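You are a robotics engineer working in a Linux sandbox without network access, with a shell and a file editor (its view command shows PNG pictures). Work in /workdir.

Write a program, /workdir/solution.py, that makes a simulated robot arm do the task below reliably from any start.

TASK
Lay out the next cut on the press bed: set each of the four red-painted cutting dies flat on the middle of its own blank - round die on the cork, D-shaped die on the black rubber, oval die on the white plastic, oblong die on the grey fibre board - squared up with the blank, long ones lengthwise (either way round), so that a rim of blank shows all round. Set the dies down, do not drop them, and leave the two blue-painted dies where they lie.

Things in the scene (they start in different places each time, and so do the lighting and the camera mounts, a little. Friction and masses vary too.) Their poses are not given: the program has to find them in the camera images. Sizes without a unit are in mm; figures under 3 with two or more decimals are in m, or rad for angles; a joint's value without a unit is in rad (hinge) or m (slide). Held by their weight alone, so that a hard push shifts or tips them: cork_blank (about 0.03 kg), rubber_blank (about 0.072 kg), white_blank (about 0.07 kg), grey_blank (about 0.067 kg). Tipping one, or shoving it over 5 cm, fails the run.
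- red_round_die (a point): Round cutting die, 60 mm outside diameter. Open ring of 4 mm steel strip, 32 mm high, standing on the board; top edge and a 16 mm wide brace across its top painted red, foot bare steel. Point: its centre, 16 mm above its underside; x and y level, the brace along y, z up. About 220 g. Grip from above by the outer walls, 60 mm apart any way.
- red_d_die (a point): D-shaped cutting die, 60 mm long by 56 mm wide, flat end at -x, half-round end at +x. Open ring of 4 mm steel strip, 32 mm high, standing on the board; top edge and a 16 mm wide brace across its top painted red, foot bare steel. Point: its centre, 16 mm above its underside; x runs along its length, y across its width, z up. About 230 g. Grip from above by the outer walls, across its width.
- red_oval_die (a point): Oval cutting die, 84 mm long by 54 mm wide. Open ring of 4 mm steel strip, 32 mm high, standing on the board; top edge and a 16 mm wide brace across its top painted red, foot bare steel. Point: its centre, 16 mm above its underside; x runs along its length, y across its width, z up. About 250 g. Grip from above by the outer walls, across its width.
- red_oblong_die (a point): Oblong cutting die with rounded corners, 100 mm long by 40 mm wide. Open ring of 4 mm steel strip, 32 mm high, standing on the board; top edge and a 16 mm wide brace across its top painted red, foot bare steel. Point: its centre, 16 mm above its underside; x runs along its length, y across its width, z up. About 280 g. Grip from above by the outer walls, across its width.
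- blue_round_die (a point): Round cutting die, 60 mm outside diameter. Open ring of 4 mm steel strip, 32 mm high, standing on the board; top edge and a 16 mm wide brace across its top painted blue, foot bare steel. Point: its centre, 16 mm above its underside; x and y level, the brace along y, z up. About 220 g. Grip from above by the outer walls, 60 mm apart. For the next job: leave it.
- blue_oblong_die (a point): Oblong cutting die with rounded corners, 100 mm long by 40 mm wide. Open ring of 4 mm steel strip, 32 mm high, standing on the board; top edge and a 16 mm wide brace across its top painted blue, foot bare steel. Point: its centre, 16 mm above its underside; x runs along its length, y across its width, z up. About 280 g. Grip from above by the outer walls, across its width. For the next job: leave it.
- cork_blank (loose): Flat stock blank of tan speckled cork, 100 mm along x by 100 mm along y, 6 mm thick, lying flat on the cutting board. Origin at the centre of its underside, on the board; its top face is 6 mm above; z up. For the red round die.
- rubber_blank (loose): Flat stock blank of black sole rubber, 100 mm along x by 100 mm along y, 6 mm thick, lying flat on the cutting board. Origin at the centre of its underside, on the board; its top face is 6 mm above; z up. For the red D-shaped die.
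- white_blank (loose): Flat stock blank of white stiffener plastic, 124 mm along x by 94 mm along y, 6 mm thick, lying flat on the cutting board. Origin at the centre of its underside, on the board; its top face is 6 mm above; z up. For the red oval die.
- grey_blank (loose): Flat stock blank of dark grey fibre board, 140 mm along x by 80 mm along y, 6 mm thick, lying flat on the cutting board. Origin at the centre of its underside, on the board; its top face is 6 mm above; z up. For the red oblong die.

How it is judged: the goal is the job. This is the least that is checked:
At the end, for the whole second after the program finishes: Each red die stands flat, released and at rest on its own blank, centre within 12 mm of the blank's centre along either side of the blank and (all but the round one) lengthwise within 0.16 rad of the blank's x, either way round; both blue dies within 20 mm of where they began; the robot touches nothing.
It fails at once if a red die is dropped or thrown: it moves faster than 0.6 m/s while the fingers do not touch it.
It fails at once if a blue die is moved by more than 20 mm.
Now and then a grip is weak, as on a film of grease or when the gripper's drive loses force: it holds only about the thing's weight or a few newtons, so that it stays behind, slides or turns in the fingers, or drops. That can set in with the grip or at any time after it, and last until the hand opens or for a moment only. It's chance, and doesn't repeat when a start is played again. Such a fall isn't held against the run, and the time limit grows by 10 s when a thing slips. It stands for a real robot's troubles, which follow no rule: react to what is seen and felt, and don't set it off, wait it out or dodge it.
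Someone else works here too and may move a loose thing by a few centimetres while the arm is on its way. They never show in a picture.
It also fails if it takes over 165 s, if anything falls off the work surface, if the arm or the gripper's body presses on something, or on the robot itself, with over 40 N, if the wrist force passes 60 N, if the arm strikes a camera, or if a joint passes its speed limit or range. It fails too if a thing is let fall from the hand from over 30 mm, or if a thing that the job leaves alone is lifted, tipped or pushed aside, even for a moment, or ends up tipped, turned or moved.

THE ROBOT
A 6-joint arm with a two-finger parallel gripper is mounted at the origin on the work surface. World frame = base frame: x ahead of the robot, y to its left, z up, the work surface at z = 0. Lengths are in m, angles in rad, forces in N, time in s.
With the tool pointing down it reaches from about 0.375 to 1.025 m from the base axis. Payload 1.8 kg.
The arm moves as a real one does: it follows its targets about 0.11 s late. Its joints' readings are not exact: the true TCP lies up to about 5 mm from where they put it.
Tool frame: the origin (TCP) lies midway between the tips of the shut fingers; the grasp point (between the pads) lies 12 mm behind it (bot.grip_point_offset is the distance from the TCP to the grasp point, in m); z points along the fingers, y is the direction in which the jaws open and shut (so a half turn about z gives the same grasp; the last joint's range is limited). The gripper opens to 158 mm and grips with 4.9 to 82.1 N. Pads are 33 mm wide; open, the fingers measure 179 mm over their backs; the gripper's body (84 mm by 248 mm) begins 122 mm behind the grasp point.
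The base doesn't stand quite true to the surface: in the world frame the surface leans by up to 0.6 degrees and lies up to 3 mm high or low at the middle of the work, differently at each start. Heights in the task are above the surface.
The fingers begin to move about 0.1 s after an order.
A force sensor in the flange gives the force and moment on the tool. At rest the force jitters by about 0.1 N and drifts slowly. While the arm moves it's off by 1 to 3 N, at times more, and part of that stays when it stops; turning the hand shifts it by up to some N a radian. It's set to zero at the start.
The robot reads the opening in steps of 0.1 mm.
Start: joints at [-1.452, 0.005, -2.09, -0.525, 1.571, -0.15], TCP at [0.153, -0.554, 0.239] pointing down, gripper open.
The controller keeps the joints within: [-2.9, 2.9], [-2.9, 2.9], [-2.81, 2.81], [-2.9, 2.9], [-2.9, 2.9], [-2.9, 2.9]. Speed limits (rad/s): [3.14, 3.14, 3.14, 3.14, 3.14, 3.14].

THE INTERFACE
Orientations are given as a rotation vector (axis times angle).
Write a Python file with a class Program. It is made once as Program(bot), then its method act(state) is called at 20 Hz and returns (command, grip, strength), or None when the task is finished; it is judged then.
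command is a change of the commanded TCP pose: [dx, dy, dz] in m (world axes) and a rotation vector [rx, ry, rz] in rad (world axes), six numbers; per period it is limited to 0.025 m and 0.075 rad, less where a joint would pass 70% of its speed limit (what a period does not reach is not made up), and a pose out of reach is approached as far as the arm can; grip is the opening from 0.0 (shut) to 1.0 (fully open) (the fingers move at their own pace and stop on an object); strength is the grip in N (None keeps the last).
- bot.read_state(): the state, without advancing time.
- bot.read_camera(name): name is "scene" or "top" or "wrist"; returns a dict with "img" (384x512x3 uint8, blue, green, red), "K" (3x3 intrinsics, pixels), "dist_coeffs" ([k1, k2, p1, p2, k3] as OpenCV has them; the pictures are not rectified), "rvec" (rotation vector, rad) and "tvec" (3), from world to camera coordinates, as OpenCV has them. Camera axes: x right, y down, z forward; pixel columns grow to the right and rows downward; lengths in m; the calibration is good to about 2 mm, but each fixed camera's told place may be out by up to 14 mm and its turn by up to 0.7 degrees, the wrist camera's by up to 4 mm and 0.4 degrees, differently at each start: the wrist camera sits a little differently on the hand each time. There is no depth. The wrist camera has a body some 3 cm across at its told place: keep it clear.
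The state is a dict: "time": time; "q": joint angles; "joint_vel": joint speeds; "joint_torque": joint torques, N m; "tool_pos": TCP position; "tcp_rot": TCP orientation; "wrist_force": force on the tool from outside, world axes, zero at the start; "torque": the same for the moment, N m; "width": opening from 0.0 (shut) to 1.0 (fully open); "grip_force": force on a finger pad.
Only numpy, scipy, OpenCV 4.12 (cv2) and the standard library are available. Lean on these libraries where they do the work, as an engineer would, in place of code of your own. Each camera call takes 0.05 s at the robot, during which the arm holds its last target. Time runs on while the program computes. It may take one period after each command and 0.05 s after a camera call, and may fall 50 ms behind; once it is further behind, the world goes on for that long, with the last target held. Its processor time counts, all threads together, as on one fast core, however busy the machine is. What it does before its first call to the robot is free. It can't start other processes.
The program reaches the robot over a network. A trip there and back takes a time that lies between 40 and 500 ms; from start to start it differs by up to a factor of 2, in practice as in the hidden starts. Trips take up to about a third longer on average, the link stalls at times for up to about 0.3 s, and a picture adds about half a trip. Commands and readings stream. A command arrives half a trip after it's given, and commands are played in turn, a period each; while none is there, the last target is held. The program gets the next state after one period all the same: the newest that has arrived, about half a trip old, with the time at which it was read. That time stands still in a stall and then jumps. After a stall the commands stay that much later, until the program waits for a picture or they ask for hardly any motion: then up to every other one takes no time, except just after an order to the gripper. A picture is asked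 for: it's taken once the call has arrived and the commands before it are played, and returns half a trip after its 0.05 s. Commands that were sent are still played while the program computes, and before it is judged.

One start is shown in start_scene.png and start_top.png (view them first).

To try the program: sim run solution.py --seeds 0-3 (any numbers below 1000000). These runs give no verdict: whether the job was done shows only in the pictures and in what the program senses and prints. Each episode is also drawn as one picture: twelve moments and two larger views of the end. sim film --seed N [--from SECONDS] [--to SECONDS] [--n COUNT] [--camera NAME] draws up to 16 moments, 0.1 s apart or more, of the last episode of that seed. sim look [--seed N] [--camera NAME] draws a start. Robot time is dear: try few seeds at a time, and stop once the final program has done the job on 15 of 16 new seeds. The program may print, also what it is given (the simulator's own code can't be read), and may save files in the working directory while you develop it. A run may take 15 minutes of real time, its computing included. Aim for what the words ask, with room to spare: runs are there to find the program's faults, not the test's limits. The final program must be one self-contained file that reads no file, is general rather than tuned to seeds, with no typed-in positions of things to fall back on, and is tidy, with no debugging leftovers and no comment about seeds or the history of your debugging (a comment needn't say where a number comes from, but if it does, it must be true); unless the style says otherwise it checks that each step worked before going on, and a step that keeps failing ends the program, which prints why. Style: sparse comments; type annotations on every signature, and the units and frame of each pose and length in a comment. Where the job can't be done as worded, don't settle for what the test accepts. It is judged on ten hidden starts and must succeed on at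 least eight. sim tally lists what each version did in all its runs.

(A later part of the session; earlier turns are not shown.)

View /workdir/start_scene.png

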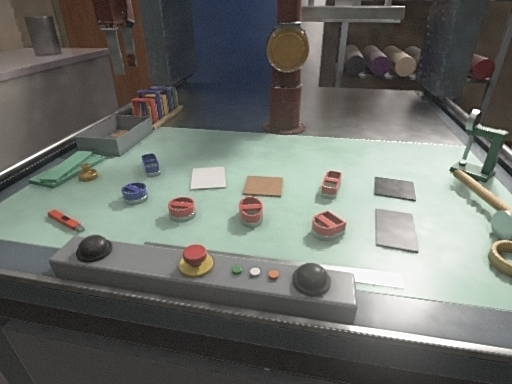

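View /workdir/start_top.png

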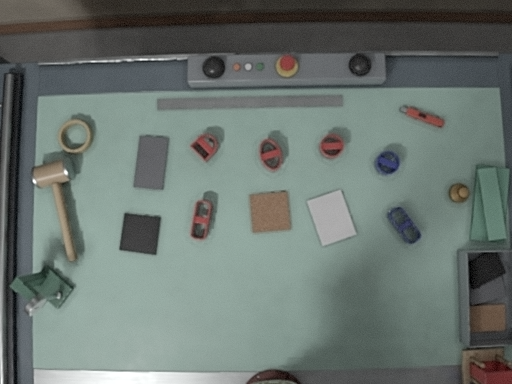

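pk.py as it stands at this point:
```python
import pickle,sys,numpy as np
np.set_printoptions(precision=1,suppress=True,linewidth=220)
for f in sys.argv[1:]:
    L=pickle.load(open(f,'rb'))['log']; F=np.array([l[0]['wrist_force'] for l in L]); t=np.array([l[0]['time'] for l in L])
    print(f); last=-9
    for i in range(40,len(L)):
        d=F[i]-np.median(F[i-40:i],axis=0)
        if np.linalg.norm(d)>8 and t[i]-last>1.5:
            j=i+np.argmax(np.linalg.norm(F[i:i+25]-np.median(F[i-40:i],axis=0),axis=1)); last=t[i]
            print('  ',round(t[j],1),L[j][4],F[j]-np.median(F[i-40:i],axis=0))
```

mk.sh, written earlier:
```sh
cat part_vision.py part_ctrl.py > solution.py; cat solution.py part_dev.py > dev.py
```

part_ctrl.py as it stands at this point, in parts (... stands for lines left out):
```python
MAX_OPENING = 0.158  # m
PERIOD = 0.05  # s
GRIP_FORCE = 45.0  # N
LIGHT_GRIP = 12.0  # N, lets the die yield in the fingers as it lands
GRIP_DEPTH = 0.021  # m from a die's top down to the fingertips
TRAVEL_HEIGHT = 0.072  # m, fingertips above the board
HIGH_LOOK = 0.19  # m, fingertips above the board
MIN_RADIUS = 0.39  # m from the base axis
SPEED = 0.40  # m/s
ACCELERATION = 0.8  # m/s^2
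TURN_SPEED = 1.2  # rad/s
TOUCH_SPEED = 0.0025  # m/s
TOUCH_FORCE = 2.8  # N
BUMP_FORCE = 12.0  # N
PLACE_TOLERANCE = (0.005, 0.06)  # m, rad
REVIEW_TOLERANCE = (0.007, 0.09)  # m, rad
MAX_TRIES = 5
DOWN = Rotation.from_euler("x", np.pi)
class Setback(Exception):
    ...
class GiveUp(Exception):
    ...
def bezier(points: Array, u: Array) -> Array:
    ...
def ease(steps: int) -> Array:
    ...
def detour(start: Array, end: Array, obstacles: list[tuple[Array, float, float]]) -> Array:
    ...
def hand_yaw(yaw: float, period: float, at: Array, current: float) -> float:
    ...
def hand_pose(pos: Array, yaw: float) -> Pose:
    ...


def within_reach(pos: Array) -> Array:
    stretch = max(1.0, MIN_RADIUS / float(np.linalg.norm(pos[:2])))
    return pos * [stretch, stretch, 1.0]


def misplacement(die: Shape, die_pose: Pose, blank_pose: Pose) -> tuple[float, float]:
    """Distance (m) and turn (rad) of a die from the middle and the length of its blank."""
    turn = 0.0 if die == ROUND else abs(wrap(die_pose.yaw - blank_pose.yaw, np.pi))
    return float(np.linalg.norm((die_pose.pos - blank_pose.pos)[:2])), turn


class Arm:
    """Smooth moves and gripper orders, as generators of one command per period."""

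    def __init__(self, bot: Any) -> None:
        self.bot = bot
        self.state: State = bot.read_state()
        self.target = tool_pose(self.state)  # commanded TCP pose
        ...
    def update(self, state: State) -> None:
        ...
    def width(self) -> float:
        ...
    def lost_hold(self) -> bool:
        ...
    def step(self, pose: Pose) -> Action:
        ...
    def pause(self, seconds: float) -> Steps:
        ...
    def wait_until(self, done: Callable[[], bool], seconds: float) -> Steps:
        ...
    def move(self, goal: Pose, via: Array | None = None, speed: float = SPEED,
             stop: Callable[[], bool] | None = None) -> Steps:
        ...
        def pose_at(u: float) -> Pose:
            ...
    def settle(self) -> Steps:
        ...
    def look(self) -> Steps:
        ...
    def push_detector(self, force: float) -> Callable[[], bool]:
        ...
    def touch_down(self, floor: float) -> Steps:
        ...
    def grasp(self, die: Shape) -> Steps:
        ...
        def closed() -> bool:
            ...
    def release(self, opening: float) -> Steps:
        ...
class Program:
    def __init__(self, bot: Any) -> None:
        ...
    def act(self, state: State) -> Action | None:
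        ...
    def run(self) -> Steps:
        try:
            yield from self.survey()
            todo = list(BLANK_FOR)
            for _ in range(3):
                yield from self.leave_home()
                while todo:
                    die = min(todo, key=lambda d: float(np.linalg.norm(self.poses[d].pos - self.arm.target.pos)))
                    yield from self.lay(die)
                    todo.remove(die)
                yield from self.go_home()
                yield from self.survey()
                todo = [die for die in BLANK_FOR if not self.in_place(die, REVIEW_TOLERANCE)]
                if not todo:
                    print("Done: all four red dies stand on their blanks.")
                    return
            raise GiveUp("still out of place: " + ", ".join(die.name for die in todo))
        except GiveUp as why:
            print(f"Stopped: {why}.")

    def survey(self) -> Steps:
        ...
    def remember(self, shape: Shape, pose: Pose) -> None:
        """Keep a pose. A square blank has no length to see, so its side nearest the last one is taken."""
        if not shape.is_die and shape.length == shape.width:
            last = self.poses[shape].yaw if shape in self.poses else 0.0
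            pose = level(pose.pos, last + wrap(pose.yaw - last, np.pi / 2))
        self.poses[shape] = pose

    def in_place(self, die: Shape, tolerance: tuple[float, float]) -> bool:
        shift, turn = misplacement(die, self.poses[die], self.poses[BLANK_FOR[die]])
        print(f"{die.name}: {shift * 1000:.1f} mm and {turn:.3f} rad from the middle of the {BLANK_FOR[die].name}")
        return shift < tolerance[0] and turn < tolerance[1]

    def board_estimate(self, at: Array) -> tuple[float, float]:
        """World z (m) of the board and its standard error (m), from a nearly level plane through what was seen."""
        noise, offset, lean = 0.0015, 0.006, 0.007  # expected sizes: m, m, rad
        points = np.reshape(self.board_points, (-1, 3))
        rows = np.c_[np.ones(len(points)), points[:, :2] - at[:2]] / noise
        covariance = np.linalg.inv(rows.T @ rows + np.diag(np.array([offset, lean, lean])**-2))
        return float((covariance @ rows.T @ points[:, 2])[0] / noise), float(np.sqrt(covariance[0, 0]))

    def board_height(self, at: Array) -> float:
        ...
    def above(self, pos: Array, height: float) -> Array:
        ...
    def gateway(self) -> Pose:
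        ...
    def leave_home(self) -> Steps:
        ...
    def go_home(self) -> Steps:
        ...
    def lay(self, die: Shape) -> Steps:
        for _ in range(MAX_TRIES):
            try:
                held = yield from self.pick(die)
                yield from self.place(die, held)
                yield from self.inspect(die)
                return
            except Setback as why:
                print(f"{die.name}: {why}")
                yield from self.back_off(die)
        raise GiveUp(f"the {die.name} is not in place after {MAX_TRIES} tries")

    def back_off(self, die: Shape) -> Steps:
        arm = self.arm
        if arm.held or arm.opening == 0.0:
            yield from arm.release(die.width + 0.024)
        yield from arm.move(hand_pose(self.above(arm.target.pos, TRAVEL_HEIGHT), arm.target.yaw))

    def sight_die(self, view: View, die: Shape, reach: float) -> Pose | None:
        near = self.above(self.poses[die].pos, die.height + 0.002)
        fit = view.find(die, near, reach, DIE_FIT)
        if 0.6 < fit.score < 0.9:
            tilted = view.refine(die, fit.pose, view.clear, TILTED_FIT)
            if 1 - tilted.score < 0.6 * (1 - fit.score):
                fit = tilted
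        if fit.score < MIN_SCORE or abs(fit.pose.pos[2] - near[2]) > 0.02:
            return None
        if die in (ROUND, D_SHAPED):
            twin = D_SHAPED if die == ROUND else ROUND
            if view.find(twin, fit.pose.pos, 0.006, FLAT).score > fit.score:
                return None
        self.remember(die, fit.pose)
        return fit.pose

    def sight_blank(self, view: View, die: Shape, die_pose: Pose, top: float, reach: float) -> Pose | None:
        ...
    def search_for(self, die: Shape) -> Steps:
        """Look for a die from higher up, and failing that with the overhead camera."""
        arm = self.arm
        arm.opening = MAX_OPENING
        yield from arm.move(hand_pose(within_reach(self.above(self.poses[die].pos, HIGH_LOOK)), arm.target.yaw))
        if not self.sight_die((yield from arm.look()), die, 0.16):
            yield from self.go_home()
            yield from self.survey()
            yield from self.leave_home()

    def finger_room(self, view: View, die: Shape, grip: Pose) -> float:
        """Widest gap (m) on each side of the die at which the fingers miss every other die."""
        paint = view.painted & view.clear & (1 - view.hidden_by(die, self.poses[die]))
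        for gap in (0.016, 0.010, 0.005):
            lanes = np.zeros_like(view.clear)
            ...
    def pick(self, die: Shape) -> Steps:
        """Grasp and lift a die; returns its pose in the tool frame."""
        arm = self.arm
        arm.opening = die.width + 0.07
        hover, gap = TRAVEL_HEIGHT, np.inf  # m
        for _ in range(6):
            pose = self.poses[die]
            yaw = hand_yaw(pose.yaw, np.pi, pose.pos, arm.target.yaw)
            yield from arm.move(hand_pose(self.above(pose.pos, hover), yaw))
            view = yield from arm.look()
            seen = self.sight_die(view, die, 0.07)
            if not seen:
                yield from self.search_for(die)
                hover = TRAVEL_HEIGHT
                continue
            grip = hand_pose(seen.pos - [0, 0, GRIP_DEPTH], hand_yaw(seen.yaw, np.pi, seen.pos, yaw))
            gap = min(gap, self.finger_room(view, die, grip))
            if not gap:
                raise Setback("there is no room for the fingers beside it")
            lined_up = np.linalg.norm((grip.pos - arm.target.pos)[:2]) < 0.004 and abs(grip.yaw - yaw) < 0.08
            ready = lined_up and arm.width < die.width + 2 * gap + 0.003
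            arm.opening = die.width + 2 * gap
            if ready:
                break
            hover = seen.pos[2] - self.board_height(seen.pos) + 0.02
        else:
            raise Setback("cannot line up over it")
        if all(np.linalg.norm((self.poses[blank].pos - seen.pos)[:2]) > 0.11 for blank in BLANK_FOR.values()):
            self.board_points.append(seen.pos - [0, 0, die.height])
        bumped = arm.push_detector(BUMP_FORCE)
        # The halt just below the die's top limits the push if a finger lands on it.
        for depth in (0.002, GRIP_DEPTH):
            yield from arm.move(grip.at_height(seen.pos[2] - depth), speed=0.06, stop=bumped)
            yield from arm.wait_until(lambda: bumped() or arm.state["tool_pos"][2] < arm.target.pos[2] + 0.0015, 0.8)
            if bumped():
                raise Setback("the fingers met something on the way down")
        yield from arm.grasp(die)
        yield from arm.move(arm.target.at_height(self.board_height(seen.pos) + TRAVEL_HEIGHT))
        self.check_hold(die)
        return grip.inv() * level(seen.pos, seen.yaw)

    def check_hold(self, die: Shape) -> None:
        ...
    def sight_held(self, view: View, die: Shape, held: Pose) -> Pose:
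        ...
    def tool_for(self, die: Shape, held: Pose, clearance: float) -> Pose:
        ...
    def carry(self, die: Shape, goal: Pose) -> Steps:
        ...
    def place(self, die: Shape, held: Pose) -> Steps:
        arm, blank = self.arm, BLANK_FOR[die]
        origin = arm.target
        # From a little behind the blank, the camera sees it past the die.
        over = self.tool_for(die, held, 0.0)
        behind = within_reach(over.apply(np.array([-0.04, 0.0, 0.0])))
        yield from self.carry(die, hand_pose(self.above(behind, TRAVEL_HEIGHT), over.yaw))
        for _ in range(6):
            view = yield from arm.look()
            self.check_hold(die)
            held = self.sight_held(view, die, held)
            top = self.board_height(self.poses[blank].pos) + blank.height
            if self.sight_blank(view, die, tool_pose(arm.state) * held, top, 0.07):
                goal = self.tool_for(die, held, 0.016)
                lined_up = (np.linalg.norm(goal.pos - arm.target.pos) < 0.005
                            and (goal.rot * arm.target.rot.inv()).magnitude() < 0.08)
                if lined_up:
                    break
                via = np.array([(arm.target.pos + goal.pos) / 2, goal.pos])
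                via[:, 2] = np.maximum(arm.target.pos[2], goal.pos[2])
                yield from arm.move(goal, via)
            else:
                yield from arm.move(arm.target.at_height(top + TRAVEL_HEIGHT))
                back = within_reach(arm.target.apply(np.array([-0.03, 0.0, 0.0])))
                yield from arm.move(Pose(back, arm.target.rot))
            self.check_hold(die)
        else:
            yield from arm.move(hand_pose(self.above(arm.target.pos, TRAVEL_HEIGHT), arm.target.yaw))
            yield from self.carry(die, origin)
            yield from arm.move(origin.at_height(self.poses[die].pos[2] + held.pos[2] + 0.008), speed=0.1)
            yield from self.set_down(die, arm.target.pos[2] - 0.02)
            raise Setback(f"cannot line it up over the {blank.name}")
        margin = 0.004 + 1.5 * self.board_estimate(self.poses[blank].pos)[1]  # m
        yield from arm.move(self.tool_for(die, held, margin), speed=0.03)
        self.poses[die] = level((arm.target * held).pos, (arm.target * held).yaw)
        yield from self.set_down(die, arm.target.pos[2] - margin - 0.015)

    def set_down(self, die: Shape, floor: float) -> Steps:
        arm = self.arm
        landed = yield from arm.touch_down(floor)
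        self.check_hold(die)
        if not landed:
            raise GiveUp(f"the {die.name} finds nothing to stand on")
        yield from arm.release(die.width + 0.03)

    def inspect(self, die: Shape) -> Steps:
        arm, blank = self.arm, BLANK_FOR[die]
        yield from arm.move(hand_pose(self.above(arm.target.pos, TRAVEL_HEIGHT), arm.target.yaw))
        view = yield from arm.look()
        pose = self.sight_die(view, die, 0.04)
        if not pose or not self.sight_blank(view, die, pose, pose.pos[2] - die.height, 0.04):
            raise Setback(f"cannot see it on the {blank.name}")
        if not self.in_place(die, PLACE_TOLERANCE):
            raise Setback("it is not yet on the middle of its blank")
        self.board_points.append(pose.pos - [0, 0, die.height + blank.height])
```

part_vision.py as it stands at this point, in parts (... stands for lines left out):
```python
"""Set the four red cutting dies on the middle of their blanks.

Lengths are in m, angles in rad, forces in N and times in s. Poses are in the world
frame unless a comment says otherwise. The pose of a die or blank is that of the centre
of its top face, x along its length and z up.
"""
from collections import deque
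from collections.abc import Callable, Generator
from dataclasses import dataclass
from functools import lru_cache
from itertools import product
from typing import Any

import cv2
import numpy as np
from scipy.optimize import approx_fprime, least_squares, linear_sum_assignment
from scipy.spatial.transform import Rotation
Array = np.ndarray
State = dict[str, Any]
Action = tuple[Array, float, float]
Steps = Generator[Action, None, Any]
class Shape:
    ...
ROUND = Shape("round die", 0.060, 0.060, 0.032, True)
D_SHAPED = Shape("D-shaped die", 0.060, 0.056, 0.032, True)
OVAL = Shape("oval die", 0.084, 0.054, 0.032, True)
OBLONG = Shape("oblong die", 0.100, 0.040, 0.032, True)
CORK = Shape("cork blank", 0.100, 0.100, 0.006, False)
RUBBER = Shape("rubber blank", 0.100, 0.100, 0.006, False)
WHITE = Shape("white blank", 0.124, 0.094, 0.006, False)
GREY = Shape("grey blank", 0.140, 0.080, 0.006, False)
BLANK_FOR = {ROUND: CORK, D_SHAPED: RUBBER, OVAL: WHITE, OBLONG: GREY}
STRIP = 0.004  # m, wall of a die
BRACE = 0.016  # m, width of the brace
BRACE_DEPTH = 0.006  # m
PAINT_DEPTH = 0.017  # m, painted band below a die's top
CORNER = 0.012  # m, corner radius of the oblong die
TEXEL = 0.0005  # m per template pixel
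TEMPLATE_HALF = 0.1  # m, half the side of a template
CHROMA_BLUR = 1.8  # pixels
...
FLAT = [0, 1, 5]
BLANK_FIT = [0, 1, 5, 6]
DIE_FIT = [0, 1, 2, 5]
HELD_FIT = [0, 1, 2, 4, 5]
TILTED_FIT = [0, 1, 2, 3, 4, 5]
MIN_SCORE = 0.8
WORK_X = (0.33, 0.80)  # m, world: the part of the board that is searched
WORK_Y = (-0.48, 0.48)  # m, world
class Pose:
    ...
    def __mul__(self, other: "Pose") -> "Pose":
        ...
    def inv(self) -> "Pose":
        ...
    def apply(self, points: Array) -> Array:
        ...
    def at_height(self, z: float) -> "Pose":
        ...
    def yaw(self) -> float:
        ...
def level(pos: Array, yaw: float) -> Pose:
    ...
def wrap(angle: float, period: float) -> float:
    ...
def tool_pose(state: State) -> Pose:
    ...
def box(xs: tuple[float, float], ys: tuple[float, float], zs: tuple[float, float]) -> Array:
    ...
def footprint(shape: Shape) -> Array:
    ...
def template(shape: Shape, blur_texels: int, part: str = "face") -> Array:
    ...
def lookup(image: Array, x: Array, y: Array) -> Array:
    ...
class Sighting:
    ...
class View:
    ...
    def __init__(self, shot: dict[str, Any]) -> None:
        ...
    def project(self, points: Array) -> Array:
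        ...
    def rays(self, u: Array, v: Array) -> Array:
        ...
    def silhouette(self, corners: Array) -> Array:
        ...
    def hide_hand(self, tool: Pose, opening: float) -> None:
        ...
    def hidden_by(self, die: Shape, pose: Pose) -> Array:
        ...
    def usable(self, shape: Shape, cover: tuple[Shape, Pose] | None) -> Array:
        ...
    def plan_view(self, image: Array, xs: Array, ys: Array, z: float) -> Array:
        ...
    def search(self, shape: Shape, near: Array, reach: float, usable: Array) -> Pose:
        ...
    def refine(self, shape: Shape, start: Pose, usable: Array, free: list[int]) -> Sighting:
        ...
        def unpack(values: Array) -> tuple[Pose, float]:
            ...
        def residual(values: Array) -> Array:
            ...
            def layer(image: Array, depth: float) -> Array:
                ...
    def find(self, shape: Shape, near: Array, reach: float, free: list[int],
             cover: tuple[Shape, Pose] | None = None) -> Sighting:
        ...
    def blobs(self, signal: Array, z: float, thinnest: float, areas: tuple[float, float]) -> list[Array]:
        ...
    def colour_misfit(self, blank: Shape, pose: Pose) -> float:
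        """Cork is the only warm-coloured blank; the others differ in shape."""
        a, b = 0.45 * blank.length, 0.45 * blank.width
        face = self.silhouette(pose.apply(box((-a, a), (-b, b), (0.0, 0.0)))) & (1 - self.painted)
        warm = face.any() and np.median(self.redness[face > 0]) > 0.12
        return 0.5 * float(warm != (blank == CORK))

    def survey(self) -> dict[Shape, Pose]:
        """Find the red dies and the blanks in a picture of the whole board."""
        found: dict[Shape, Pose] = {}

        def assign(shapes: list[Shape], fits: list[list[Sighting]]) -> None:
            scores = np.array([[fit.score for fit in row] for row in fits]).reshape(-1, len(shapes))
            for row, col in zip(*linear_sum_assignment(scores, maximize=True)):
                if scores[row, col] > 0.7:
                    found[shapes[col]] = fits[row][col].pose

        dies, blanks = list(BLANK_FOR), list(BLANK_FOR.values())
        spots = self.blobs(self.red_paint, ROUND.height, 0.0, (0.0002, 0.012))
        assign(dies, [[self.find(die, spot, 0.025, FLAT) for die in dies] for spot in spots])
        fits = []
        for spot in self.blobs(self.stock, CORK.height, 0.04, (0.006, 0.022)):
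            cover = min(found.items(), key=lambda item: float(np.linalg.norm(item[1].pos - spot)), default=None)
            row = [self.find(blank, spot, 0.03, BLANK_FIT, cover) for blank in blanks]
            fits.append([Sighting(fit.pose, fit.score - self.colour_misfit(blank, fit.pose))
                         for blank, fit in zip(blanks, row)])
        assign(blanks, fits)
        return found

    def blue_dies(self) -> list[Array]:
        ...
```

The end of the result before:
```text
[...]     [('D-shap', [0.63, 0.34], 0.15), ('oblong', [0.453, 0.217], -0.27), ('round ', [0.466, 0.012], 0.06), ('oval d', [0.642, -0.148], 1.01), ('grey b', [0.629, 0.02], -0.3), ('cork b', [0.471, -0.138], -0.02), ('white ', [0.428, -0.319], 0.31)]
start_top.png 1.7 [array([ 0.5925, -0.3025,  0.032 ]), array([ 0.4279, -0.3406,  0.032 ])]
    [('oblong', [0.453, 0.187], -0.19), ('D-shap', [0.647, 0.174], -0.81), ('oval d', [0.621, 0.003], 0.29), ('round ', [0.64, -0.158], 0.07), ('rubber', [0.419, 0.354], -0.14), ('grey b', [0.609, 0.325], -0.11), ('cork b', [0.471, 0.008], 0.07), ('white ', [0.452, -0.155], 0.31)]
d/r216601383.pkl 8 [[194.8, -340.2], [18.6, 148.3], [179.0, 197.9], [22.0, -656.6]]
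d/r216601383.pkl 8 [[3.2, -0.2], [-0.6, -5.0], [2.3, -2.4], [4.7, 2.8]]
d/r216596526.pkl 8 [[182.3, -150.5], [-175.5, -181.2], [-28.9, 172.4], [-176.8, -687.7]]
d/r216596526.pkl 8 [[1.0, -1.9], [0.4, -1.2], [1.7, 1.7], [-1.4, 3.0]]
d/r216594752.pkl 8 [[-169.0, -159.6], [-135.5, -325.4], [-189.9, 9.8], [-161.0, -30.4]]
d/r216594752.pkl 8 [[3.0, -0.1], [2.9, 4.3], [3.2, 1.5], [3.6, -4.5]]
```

```bash
cd /workdir; python3 - <<'E'
def sub(s,a,b):
    assert s.count(a)==1,(s.count(a),a); return s.replace(a,b)
s=open('part_ctrl.py').read()
a=s.index("            todo = list(BLANK_FOR)"); b=s.index("        except GiveUp")
s=s[:a]+'''            yield from self.leave_home()
            for die in self.nearest_first(list(BLANK_FOR)):
                yield from self.lay(die)
            for other in self.nearest_first([shape for shape in BLANK_FOR if shape != die]):
                yield from self.review(other)
            yield from self.arm.move(self.arm.target.at_height(HIGH_LOOK))
            print("Done: all four red dies stand on their blanks.")
'''+s[b:]
s=sub(s,"    def survey(self)",'''    def nearest_first(self, dies: list[Shape]) -> Iterator[Shape]:
        while dies:
            dies.sort(key=lambda die: float(np.linalg.norm(self.poses[die].pos - self.arm.target.pos)))
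            yield dies.pop(0)

    def survey(self)''')
a=s.index("    def in_place("); b=s.index("    def board_estimate")
s=s[:a]+s[b:]
s=sub(s,"                yield from self.inspect(die)\n","                yield from self.inspect(die, PLACE_TOLERANCE)\n")
a=s.index("    def back_off("); b=s.index("    def sight_die(")
s=s[:a]+'''    def review(self, die: Shape) -> Steps:
        """Make sure that a die laid earlier has not been disturbed."""
        self.arm.opening = die.width + 0.07
        yield from self.hover_over(die, TRAVEL_HEIGHT)
        try:
            yield from self.inspect(die, REVIEW_TOLERANCE)
        except Setback as why:
            print(f"{die.name}: {why}")
            yield from self.lay(die)

    def hover_over(self, die: Shape, height: float) -> Steps:
        pose = self.poses[die]
        yaw = hand_yaw(pose.yaw, np.pi, pose.pos, self.arm.target.yaw)
        yield from self.arm.move(hand_pose(self.above(pose.pos, height), yaw))

    def rise(self) -> Steps:
        yield from self.arm.move(hand_pose(self.above(self.arm.target.pos, TRAVEL_HEIGHT), self.arm.target.yaw))

    def back_off(self, die: Shape) -> Steps:
        if self.arm.opening == 0.0:
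            yield from self.arm.release(die.width + 0.024)
        yield from self.rise()

'''+s[b:]
s=sub(s,"""            pose = self.poses[die]
            yaw = hand_yaw(pose.yaw, np.pi, pose.pos, arm.target.yaw)
            yield from arm.move(hand_pose(self.above(pose.pos, hover), yaw))
""","""            yield from self.hover_over(die, hover)
            yaw = arm.target.yaw
""")
s=sub(s,"""            yield from arm.move(hand_pose(self.above(arm.target.pos, TRAVEL_HEIGHT), arm.target.yaw))
            yield from self.carry""","""            yield from self.rise()
            yield from self.carry""")
s=sub(s,"        yield from arm.move(arm.target.at_height(self.board_height(seen.pos) + TRAVEL_HEIGHT))\n","        yield from self.rise()\n")
s=s[:s.index("\n    def inspect(")]+'''        yield from self.rise()

    def inspect(self, die: Shape, tolerance: tuple[float, float]) -> Steps:
        """Check that the die stands on the middle of its blank, to within tolerance (m, rad)."""
        blank = BLANK_FOR[die]
        view = yield from self.arm.look()
        pose = self.sight_die(view, die, 0.06)
        under = pose and self.sight_blank(view, die, pose, pose.pos[2] - die.height, 0.06)
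        if not under:
            raise Setback(f"cannot see it on the {blank.name}")
        shift = float(np.linalg.norm((pose.pos - under.pos)[:2]))
        turn = 0.0 if die == ROUND else abs(wrap(pose.yaw - under.yaw, np.pi))
        report = f"{shift * 1000:.1f} mm and {turn:.3f} rad off the middle of the {blank.name}"
        if shift > tolerance[0] or turn > tolerance[1]:
            raise Setback(f"{report}, which is too far")
        print(f"{die.name}: {report}")
        self.board_points.append(pose.pos - [0, 0, die.height + blank.height])
'''
a=s.index("def misplacement"); b=s.index("class Arm:"); s=s[:a]+s[b:]
open('part_ctrl.py','w').write(s)
s=open('part_vision.py').read()
s=sub(s,"Callable, Generator","Callable, Generator, Iterator")
open('part_vision.py','w').write(s)
E
sh mk.sh; time sim run dev.py --seeds 2,5-7 | tee o.txt; python3 pk.py $(grep -o 'd/r.*pkl' o.txt)
```

```text
seed 2: ran (82.88 s, 1.88 s of it while the program computed)
  peaks (forces smoothed over 0.04 s; joint_speed as a share of its limit): {'wrist_N': 27.66, 'joint_speed': 0.42}; upsets: ['red_round_die_body was moved 19 mm at 12.5 s']
  printed:
    D-shaped die: 1.8 mm and 0.004 rad off the middle of the rubber blank
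    round die: 2.0 mm and 0.000 rad off the middle of the cork blank
    oblong die: 0.8 mm and 0.004 rad off the middle of the grey blank
    oval die: 1.9 mm and 0.005 rad off the middle of the white blank
    D-shaped die: 1.7 mm and 0.003 rad off the middle of the rubber blank
    round die: 2.1 mm and 0.000 rad off the middle of the cork blank
    oblong die: 0.7 mm and 0.003 rad off the middle of the grey blank
    Done: all four red dies stand on their blanks.
    d/r217237219.pkl
seed 5: ran (79.25 s, 1.84 s of it while the program computed)
  peaks (forces smoothed over 0.04 s; joint_speed as a share of its limit): {'wrist_N': 15.34, 'joint_speed': 0.5}
  printed:
    oblong die: 0.3 mm and 0.002 rad off the middle of the grey blank
    round die: 1.5 mm and 0.000 rad off the middle of the cork blank
    D-shaped die: 2.5 mm and 0.005 rad off the middle of the rubber blank
    oval die: 1.8 mm and 0.003 rad off the middle of the white blank
    oblong die: 0.4 mm and 0.007 rad off the middle of the grey blank
    round die: 1.7 mm and 0.000 rad off the middle of the cork blank
    D-shaped die: 2.3 mm and 0.011 rad off the middle of the rubber blank
    Done: all four red dies stand on their blanks.
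    d/r217219123.pkl
seed 6: ran (5.51 s, 2.36 s of it while the program computed)
  peaks (forces smoothed over 0.04 s; joint_speed as a share of its limit): {'wrist_N': 0.26, 'joint_speed': 0.0}
  printed:
    Stopped: cannot find the rubber blank.
    d/r217015020.pkl
seed 7: ran (82.08 s, 2.09 s of it while the program computed)
  peaks (forces smoothed over 0.04 s; joint_speed as a share of its limit): {'wrist_N': 9.83, 'joint_speed': 0.35}
  printed:
    D-shaped die: 0.4 mm and 0.009 rad off the middle of the rubber blank
    oblong die: 1.4 mm and 0.002 rad off the middle of the grey blank
    round die: 1.8 mm and 0.000 rad off the middle of the cork blank
    oval die: 0.5 mm and 0.008 rad off the middle of the white blank
    oblong die: 1.3 mm and 0.002 rad off the middle of the grey blank
    D-shaped die: 0.6 mm and 0.006 rad off the middle of the rubber blank
    round die: 1.8 mm and 0.000 rad off the middle of the cork blank
    Done: all four red dies stand on their blanks.
    d/r217241597.pkl
seed 2 drawn, picture: /workdir/pics/film_10_2.png
seed 5 drawn, picture: /workdir/pics/film_10_5.png
seed 6 drawn, picture: /workdir/pics/film_10_6.png
seed 7 drawn, picture: /workdir/pics/film_10_7.png
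4 run
d/r217237219.pkl
   19.3 lay/place/set_down/release/wait_until [-13.8   6.5  25.9]
   36.1 lay/place/set_down/release/wait_until [-2.5  0.9  9.4]
   52.2 lay/place/set_down/release/wait_until [-2.4 -0.6 12.5]
   72.0 lay/place/set_down/release/wait_until [-1.9  1.   8.6]
d/r217219123.pkl
   26.4 lay/pick/grasp/wait_until [ 4.3  6.8 -3. ]
   35.7 lay/place/set_down/release/wait_until [-2.3  1.6 10.5]
   51.0 lay/place/set_down/release/wait_until [-7.1 -5.3 14.4]
   66.8 lay/place/set_down/release/wait_until [-1.8 -0.8  8. ]
   74.9 review/hover_over/move [-0.5  8.9  0.2]
d/r217015020.pkl
d/r217241597.pkl
   19.0 lay/place/set_down/release/wait_until [-6.4 -0.2 10.4]
   36.2 lay/place/set_down/release/wait_until [-1.6 -0.1 10.2]
   55.5 lay/place/set_down/release/wait_until [-1.5 -0.5 10.1]
   71.3 lay/place/set_down/release/wait_until [-2.4  0.4 11.3]

real	4m8.326s
user	0m0.058s
sys	0m0.013s
```

```bash
cd /workdir; python3 an.py log d/r217237219.pkl 17.6 19.8 | cut -c1-150; python3 an.py pics d/r217237219.pkl 4 22|cut -c1-130; cat > t6.py <<'E'
import pickle,cv2,numpy as np,solution as m
r=pickle.load(open('d/r217015020.pkl','rb'))
for f in r['fits']:
    if f[0]==0 and 'blank' in f[1]: print(f[1],f[2].round(3),round(f[4],3))
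v=m.View(r['pics'][0][1]); print(v.blobs(v.stock,.006,.04,(0,1)))
cv2.imwrite('m.png',cv2.resize(np.vstack([r['pics'][0][1]['img'][90:280],cv2.cvtColor(np.clip(v.stock*128+64,0,255).astype(np.uint8),8)[90:280]]),None,fx=3,fy=3))
E
python3 t6.py
```

View /workdir/m.png

```text
17.63 lay/place/set_down/touch_down [ 0.4703 -0.158   0.0121] [ 0.4703 -0.1583  0.0134] w 56.0 gf 12.0 F [-0.6  1.5 -3. ]
17.68 lay/place/set_down/touch_down [ 0.4703 -0.158   0.0119] [ 0.4703 -0.1583  0.0134] w 56.0 gf 12.0 F [-0.5  1.7 -3. ]
17.73 lay/place/set_down/touch_down [ 0.4703 -0.158   0.0118] [ 0.4703 -0.1583  0.0132] w 56.0 gf 12.0 F [-0.8  1.6 -2.8]
17.79 lay/place/set_down/touch_down [ 0.4703 -0.158   0.0117] [ 0.4703 -0.1583  0.0131] w 56.0 gf 12.0 F [-0.9  1.6 -2.6]
17.83 lay/place/set_down/touch_down [ 0.4703 -0.158   0.0116] [ 0.4703 -0.1583  0.013 ] w 56.0 gf 12.0 F [-0.6  1.8 -2.7]
17.88 lay/place/set_down/touch_down [ 0.4703 -0.158   0.0114] [ 0.4703 -0.1583  0.0129] w 56.0 gf 12.0 F [-0.8  1.7 -2.8]
17.93 lay/place/set_down/touch_down [ 0.4703 -0.158   0.0113] [ 0.4703 -0.1583  0.0127] w 56.0 gf 12.0 F [-0.7  1.6 -2.6]
17.98 lay/place/set_down/touch_down [ 0.4703 -0.158   0.0112] [ 0.4701 -0.1582  0.0125] w 56.0 gf 12.0 F [-0.7  2.1 -2.3]
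18.01 lay/place/set_down/touch_down [ 0.4703 -0.158   0.0111] [ 0.47   -0.1581  0.0124] w 56.0 gf 12.0 F [-0.6  1.7 -2.5]
18.03 lay/place/set_down/touch_down [ 0.4703 -0.158   0.0109] [ 0.4699 -0.158   0.0122] w 56.0 gf 12.0 F [-0.4  1.3 -2.3]
18.08 lay/place/set_down/touch_down [ 0.4703 -0.158   0.0108] [ 0.4699 -0.158   0.0121] w 56.0 gf 12.0 F [-0.3  1.8 -2.2]
18.17 lay/place/set_down/touch_down [ 0.4703 -0.158   0.0107] [ 0.47   -0.1581  0.012 ] w 56.0 gf 12.0 F [-0.1  1.8 -2. ]
18.19 lay/place/set_down/touch_down [ 0.4703 -0.158   0.0106] [ 0.47   -0.1581  0.0119] w 56.0 gf 12.0 F [ 0.1  1.8 -1.8]
18.24 lay/place/set_down/touch_down [ 0.4703 -0.158   0.0104] [ 0.47   -0.1581  0.0118] w 56.0 gf 12.0 F [ 0.   2.4 -1.7]
18.34 lay/place/set_down/touch_down [ 0.4703 -0.158   0.0103] [ 0.47   -0.1581  0.0115] w 56.0 gf 12.0 F [-0.   2.3 -2.1]
18.38 lay/place/set_down/touch_down [ 0.4703 -0.158   0.0102] [ 0.47   -0.1581  0.0114] w 56.0 gf 12.0 F [-0.3  2.5 -1.9]
18.43 lay/place/set_down/touch_down [ 0.4703 -0.158   0.0101] [ 0.47   -0.1581  0.0114] w 56.0 gf 12.0 F [-0.9  2.2 -1.8]
18.5 lay/place/set_down/touch_down [ 0.4703 -0.158   0.0099] [ 0.47   -0.1581  0.0111] w 56.0 gf 12.0 F [-0.8  2.7 -2.2]
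18.52 lay/place/set_down/touch_down [ 0.4703 -0.158   0.0098] [ 0.4701 -0.1581  0.0111] w 56.0 gf 12.0 F [-0.8  2.4 -2.3]
18.57 lay/place/set_down/touch_down [ 0.4703 -0.158   0.0097] [ 0.4701 -0.1581  0.011 ] w 56.0 gf 12.0 F [-0.7  2.4 -2.3]
18.61 lay/place/set_down/touch_down [ 0.4703 -0.158   0.0096] [ 0.47   -0.1582  0.0109] w 56.0 gf 12.0 F [-0.9  2.2 -2.4]
18.65 lay/place/set_down/touch_down [ 0.4703 -0.158   0.0094] [ 0.47   -0.1581  0.0108] w 56.0 gf 12.0 F [-0.6  2.2 -2.2]
18.69 lay/place/set_down/touch_down [ 0.4703 -0.158   0.0093] [ 0.4701 -0.1581  0.0107] w 56.0 gf 12.0 F [-0.5  1.8 -1.8]
18.74 lay/place/set_down/touch_down [ 0.4703 -0.158   0.0092] [ 0.4701 -0.1582  0.0106] w 56.0 gf 12.0 F [-2.   2.8  0.3]
18.84 lay/place/set_down/touch_down [ 0.4703 -0.158   0.0091] [ 0.4701 -0.1582  0.0106] w 56.0 gf 12.0 F [-4.8  3.9  5.7]
18.88 lay/place/set_down/touch_down [ 0.4703 -0.158   0.0106] [ 0.4701 -0.1582  0.0106] w 56.0 gf 12.0 F [-5.9  4.4  7.4]
18.93 lay/place/set_down/touch_down/pause [ 0.4703 -0.158   0.0106] [ 0.4702 -0.1582  0.0106] w 56.0 gf 12.0 F [-7.5  4.9 10.5]
18.97 lay/place/set_down/touch_down/pause [ 0.4703 -0.158   0.0106] [ 0.4702 -0.1582  0.0106] w 56.0 gf 12.0 F [-8.5  5.9 12. ]
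18.97 lay/place/set_down/touch_down/pause [ 0.4703 -0.158   0.0106] [ 0.4702 -0.1582  0.0106] w 56.0 gf 12.0 F [-8.5  5.9 12. ]
18.97 lay/place/set_down/release/wait_until [ 0.4703 -0.158   0.0106] [ 0.4702 -0.1582  0.0106] w 56.0 gf 12.0 F [-8.5  5.9 12. ]
19.14 lay/place/set_down/release/wait_until [ 0.4703 -0.158   0.0106] [ 0.4702 -0.1582  0.0105] w 56.0 gf 12.1 F [-13.3   7.5  19.7]
19.19 lay/place/set_down/release/wait_until [ 0.4703 -0.158   0.0106] [ 0.4702 -0.1582  0.0105] w 56.0 gf 12.1 F [-12.7   7.5  19.6]
19.21 lay/place/set_down/release/wait_until [ 0.4703 -0.158   0.0106] [ 0.4702 -0.1582  0.0105] w 56.0 gf 12.1 F [-14.1   8.3  22.4]
19.26 lay/place/set_down/release/wait_until [ 0.4703 -0.158   0.0106] [ 0.4702 -0.1582  0.0105] w 56.0 gf 12.1 F [-13.6   7.8  21.4]
19.29 lay/place/set_down/release/wait_until [ 0.4703 -0.158   0.0106] [ 0.4702 -0.1582  0.0105] w 56.0 gf 12.1 F [-14.4   8.1  23.2]
19.33 lay/place/set_down/release/wait_until [ 0.4703 -0.158   0.0106] [ 0.4702 -0.1582  0.0105] w 56.0 gf 12.1 F [-14.4   8.2  23.3]
19.44 lay/place/set_down/release/wait_until [ 0.4703 -0.158   0.0106] [ 0.4702 -0.1582  0.0105] w 56.0 gf 12.1 F [-14.1   8.   23.2]
19.47 lay/place/set_down/release/wait_until [ 0.4703 -0.158   0.0106] [ 0.4703 -0.1582  0.0104] w 56.5 gf 0.0 F [-2.9  3.4  1.3]
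19.51 lay/place/set_down/release/wait_until [ 0.4703 -0.158   0.0106] [ 0.4713 -0.1584  0.0101] w 62.6 gf 0.0 F [ 1.6  2.1 -1.3]
19.58 lay/place/set_down/rise/move [ 0.4703 -0.158   0.0108] [ 0.4706 -0.1585  0.0103] w 79.3 gf 0.0 F [-2.7  1.9  0.6]
19.63 lay/place/set_down/rise/move [ 0.4703 -0.158   0.0122] [ 0.4711 -0.1581  0.0102] w 83.6 gf 0.0 F [ 0.5  2.5 -0.2]
19.69 lay/place/set_down/rise/move [ 0.4703 -0.158   0.0152] [ 0.4705 -0.1591  0.0103] w 85.3 gf 0.0 F [-1.8  0.1 -0.2]
19.74 lay/place/set_down/rise/move [ 0.4703 -0.158   0.0201] [ 0.4711 -0.1582  0.0103] w 85.7 gf 0.0 F [ 0.6  2.5 -0.5]
19.79 lay/place/set_down/rise/move [ 0.4703 -0.158   0.0265] [ 0.4704 -0.1585  0.0101] w 85.9 gf 0.0 F [-1.2  1.9  0.4]
1 wrist 6.7 [ 0.455  -0.3474  0.0724] err [ 0.3 -0.4  0.4]
      D-shaped die [ 0.4378 -0.3453  0.0238] [ 0.    0.   -0.08] 0.979 tool [-0.0174 -0.0006  0.0486]
2 wrist 8.0 [ 0.4378 -0.3458  0.0438] err [ 0.  -0.5 -0. ]
      D-shaped die [ 0.4381 -0.3455  0.0244] [ 0.     0.    -0.086] 0.972 tool [ 0.0002 -0.0003  0.0195]
3 wrist 13.5 [ 0.4494 -0.1622  0.0652] err [-0.1 -0.4  0.1]
      D-shaped die [ 0.4497 -0.163   0.0853] [ 0.    -0.     0.084] 0.953 tool [ 0.0002  0.0008 -0.0201]
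      D-shaped die [ 0.4497 -0.163   0.0852] [0.    0.008 0.086] 0.951 tool [ 0.0002  0.0008 -0.02  ]
      rubber blank [ 0.4719 -0.1595 -0.0009] [0.    0.    0.088] 0.992 tool [ 0.0227 -0.0008  0.0661]
4 wrist 15.2 [ 0.472  -0.1592  0.0272] err [ 0.4 -0.5  0.2]
      D-shaped die [ 0.4735 -0.1605  0.0488] [-0.   -0.    0.09] 0.967 tool [ 0.0014  0.0014 -0.0215]
      D-shaped die [ 0.4735 -0.1604  0.0495] [-0.    -0.018  0.09 ] 0.968 tool [ 0.0014  0.0014 -0.0223]
      rubber blank [ 0.4718 -0.1593 -0.0009] [0.   0.   0.09] 0.989 tool [-0.0003  0.0001  0.0281]
5 wrist 21.0 [ 0.4699 -0.1581  0.0652] err [-0.4 -0.   0. ]
      D-shaped die [ 0.4722 -0.1588  0.0375] [0.    0.    0.087] 0.956 tool [0.0022 0.0009 0.0277]
      rubber blank [ 0.4739 -0.1589  0.0055] [0.    0.    0.091] 0.99 tool [0.0039 0.0012 0.0597]
cork blank [ 0.651 -0.009  0.006] 0.616
rubber blank [ 0.651 -0.009  0.006] 0.616
white blank [ 0.639 -0.005  0.006] 0.737
grey blank [ 0.638 -0.006  0.006] 0.994
cork blank [ 0.487 -0.17   0.006] 0.996
rubber blank [ 0.487 -0.17   0.006] 0.996
white blank [ 0.487 -0.171  0.006] 0.738
grey blank [ 0.453 -0.157  0.006] 0.645
cork blank [ 0.455 -0.351  0.006] 0.819
rubber blank [ 0.455 -0.351  0.006] 0.819
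white blank [ 0.45  -0.353  0.006] 0.998
grey blank [ 0.45  -0.353  0.006] 0.687
[array([0.43125, 0.33   , 0.006  ]), array([0.63  , 0.3175, 0.006 ]), array([ 0.63805763, -0.00628845,  0.006     ]), array([ 0.476875, -0.020625,  0.006   ]), array([ 0.48625, -0.17125,  0.006  ]), array([ 0.62207573, -0.3434977 ,  0.006     ]), array([ 0.44974451, -0.35304747,  0.006     ])]
```

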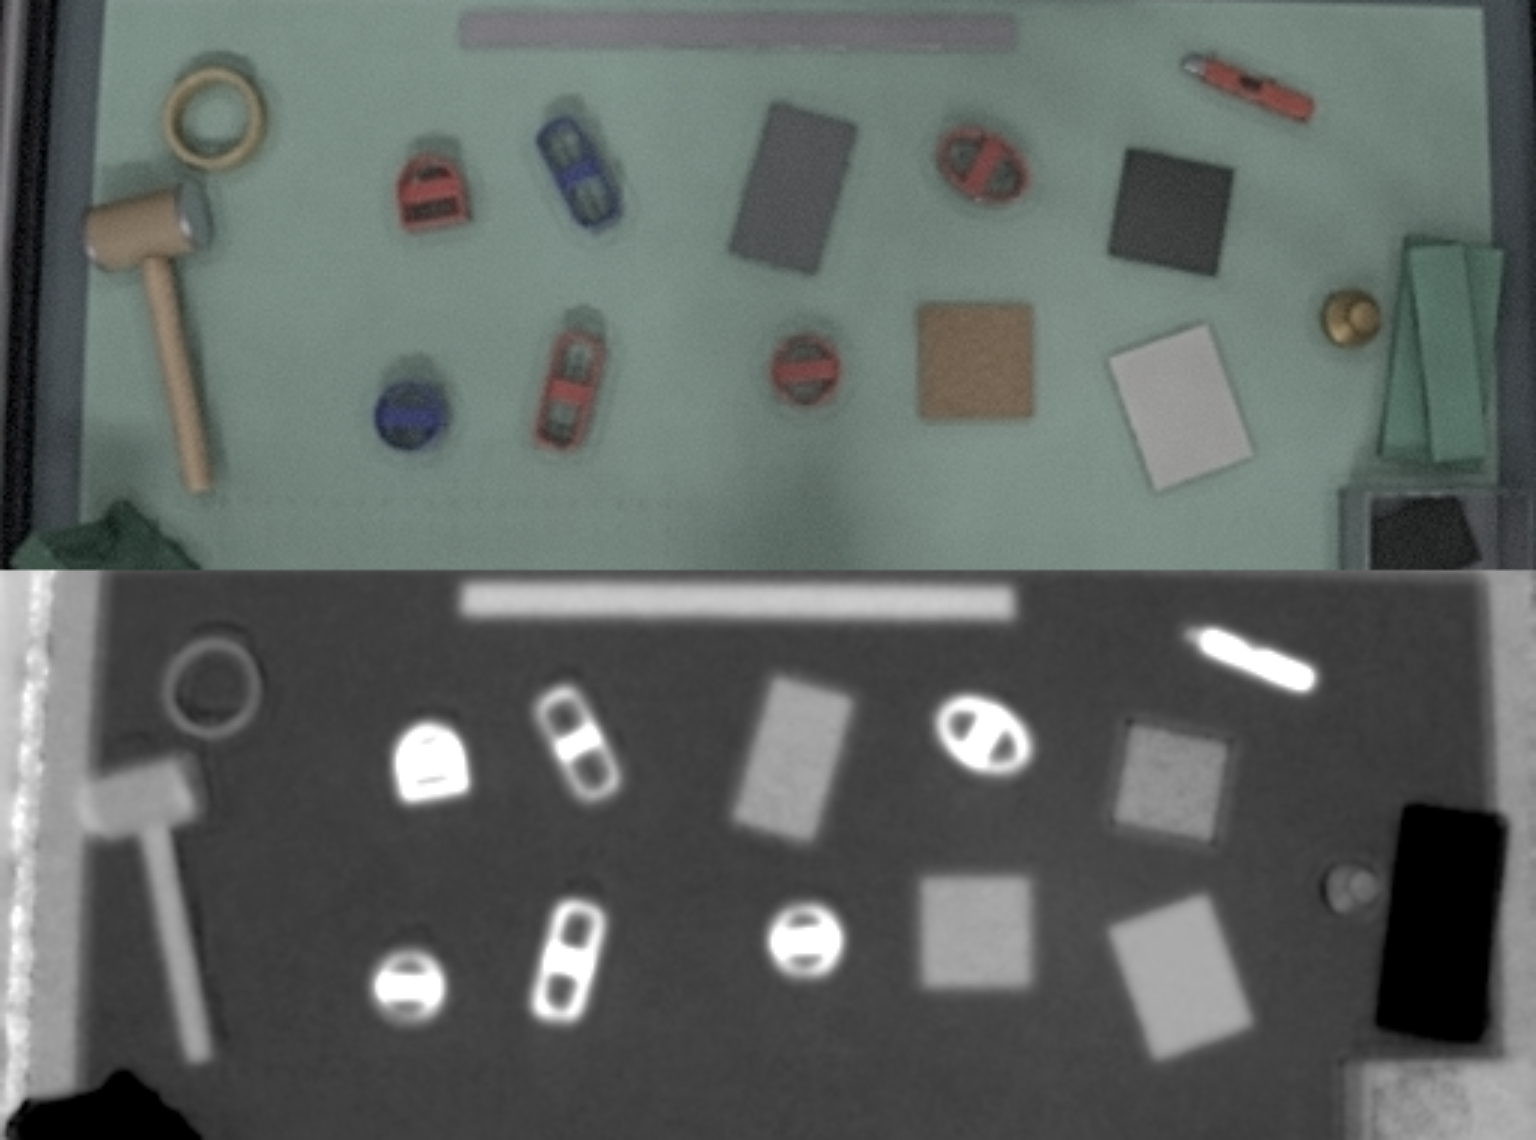

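```bash
cd /workdir; cat > t7.py <<'E'
import pickle,cv2,numpy as np,solution as m
from scipy.spatial.transform import Rotation as R
np.set_printoptions(precision=1,suppress=True,linewidth=220)
S={s.name:s for s in m.BLANK_FOR}
def sig(im,c,s):
    b,g,r=cv2.split(im.astype(np.float32)); return (r+b-2*g)/(cv2.GaussianBlur(r+b+2*g,(0,0),s)+c)
V=[(250,1.5),(250,2.5),(250,4),(100,4),(250,7),(600,2.5),(1e5,1)]
out={}
for f in ['d/r217237219.pkl','d/r217219123.pkl','d/r217241597.pkl','d/r216594752.pkl']:
    r=pickle.load(open(f,'rb')); L=r['log']
    rel=[L[i][0] for i in range(1,len(L)) if 'release' in L[i][4] and 'release' not in L[i-1][4]]
    gr=[L[i-1][0] for i in range(1,len(L)) if 'grasp' in L[i-1][4] and 'grasp' not in L[i][4]]
    for s0,g0 in zip(rel,gr):
        row=[]
        for i,ref in ((max(i for i,p in enumerate(r['pics']) if p[2]['time']<g0['time']),g0),(min(i for i,p in enumerate(r['pics']) if p[2]['time']>s0['time']),s0)):
            n,c,st,tp=r['pics'][i]; x=[x for x in r['fits'] if x[0]==i][0]; d=S[x[1]]
            v=m.View(c); v.hide_hand(m.tool_pose(st),st['width']*.158); o=[]
            for k in V:
                v.red=sig(c['img'],*k); q=v.refine(d,m.Pose(x[2],R.from_quat(x[3])),v.clear,m.DIE_FIT); o.append(((q.pose.pos[2]-ref['tool_pos'][2])*1000,q.score*100))
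            row.append(np.array(o))
        out.setdefault(d.name,[]).append((row[0][:,0],row[1][:,0]-row[0][:,0],np.minimum(row[0][:,1],row[1][:,1])))
for k,v in out.items():
    print(k)
    for a in v: print('   ',*a)
E
python3 t7.py
```

```text
D-shaped die
    [19.5 19.3 19.3 18.4 19.5 20.2 21.8] [7.5 7.3 6.9 7.5 5.7 6.5 3.6] [95.7 95.9 95.7 94.8 95.6 96.2 95.9]
    [21.3 21.3 21.6 20.4 21.8 22.2 24.7] [8.8 8.5 7.8 9.  7.3 7.7 4.8] [95.2 95.1 94.5 93.4 94.1 95.3 94.3]
    [20.4 20.3 20.3 19.6 20.5 21.1 22.4] [8.6 8.1 7.5 8.5 6.7 6.6 4.4] [96.7 96.7 96.5 95.8 96.5 97.  96.9]
    [18.8 18.6 18.9 18.3 18.9 19.2 20. ] [6.6 6.1 5.7 6.1 4.9 5.4 3.7] [96.8 96.9 96.7 96.2 96.5 97.1 96.9]
round die
    [19.4 19.3 19.4 18.5 19.6 21.1 23. ] [3.2 3.2 3.1 3.5 2.8 1.8 0.9] [94.7 94.7 94.6 95.4 94.3 93.2 89.4]
    [20.1 20.  20.1 19.2 20.2 20.9 22. ] [2.  2.1 2.4 2.4 2.5 2.3 2.6] [95.8 95.8 95.7 96.2 95.4 94.5 91. ]
    [20.2 20.1 20.1 19.6 20.3 20.8 21.8] [2.7 2.6 2.2 2.8 1.6 1.8 0.7] [96.5 96.6 96.5 96.2 96.5 96.7 96.7]
    [18.  17.9 18.  17.5 18.1 18.5 19.6] [2.7 2.6 2.4 2.8 2.3 2.2 1.2] [96.8 96.9 96.9 96.8 96.9 96.8 96.4]
oblong die
    [20.9 20.8 20.9 20.3 21.  21.4 22.1] [4.4 4.3 4.1 4.3 3.8 4.  3.5] [94.5 94.5 94.2 95.3 93.8 92.8 88.9]
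    [20.8 20.5 20.5 20.3 20.5 20.8 21.5] [0.  0.3 0.2 0.4 0.6 0.4 0.3] [95.4 95.5 95.3 95.7 95.1 94.5 91.6]
    [21.1 21.1 21.2 20.9 21.3 21.6 22.5] [3.2 2.7 2.8 3.1 2.5 2.4 1.5] [96.5 96.5 96.5 96.4 96.4 96.4 95.7]
    [19.8 19.8 19.8 19.6 19.9 20.  20.6] [1.6 1.4 1.2 1.4 1.1 1.1 0.8] [96.3 96.4 96.4 96.1 96.6 96.6 96.3]
oval die
    [20.3 20.2 20.3 19.6 20.4 20.9 22.1] [0.5 0.5 0.5 0.8 0.6 0.3 0.1] [96.9 96.8 96.6 96.8 96.2 96.2 94.8]
    [20.5 20.6 20.5 19.7 20.7 21.4 22.8] [-0.4 -0.5 -0.2 -0.2 -0.2 -0.3  0.3] [94.9 94.9 94.8 95.6 94.7 93.2 89.1]
    [20.9 20.7 20.7 20.3 20.8 21.2 22.3] [-0.4 -0.1 -0.2 -0.1  0.1 -0.1  0.2] [96.7 96.7 96.6 96.6 96.5 96.6 96.4]
    [18.4 18.4 18.3 17.9 18.5 18.9 20. ] [-0.3 -0.4 -0.1 -0.1  0.1 -0.3 -0.2] [97.6 97.5 97.4 97.3 97.1 97.4 96.9]
```

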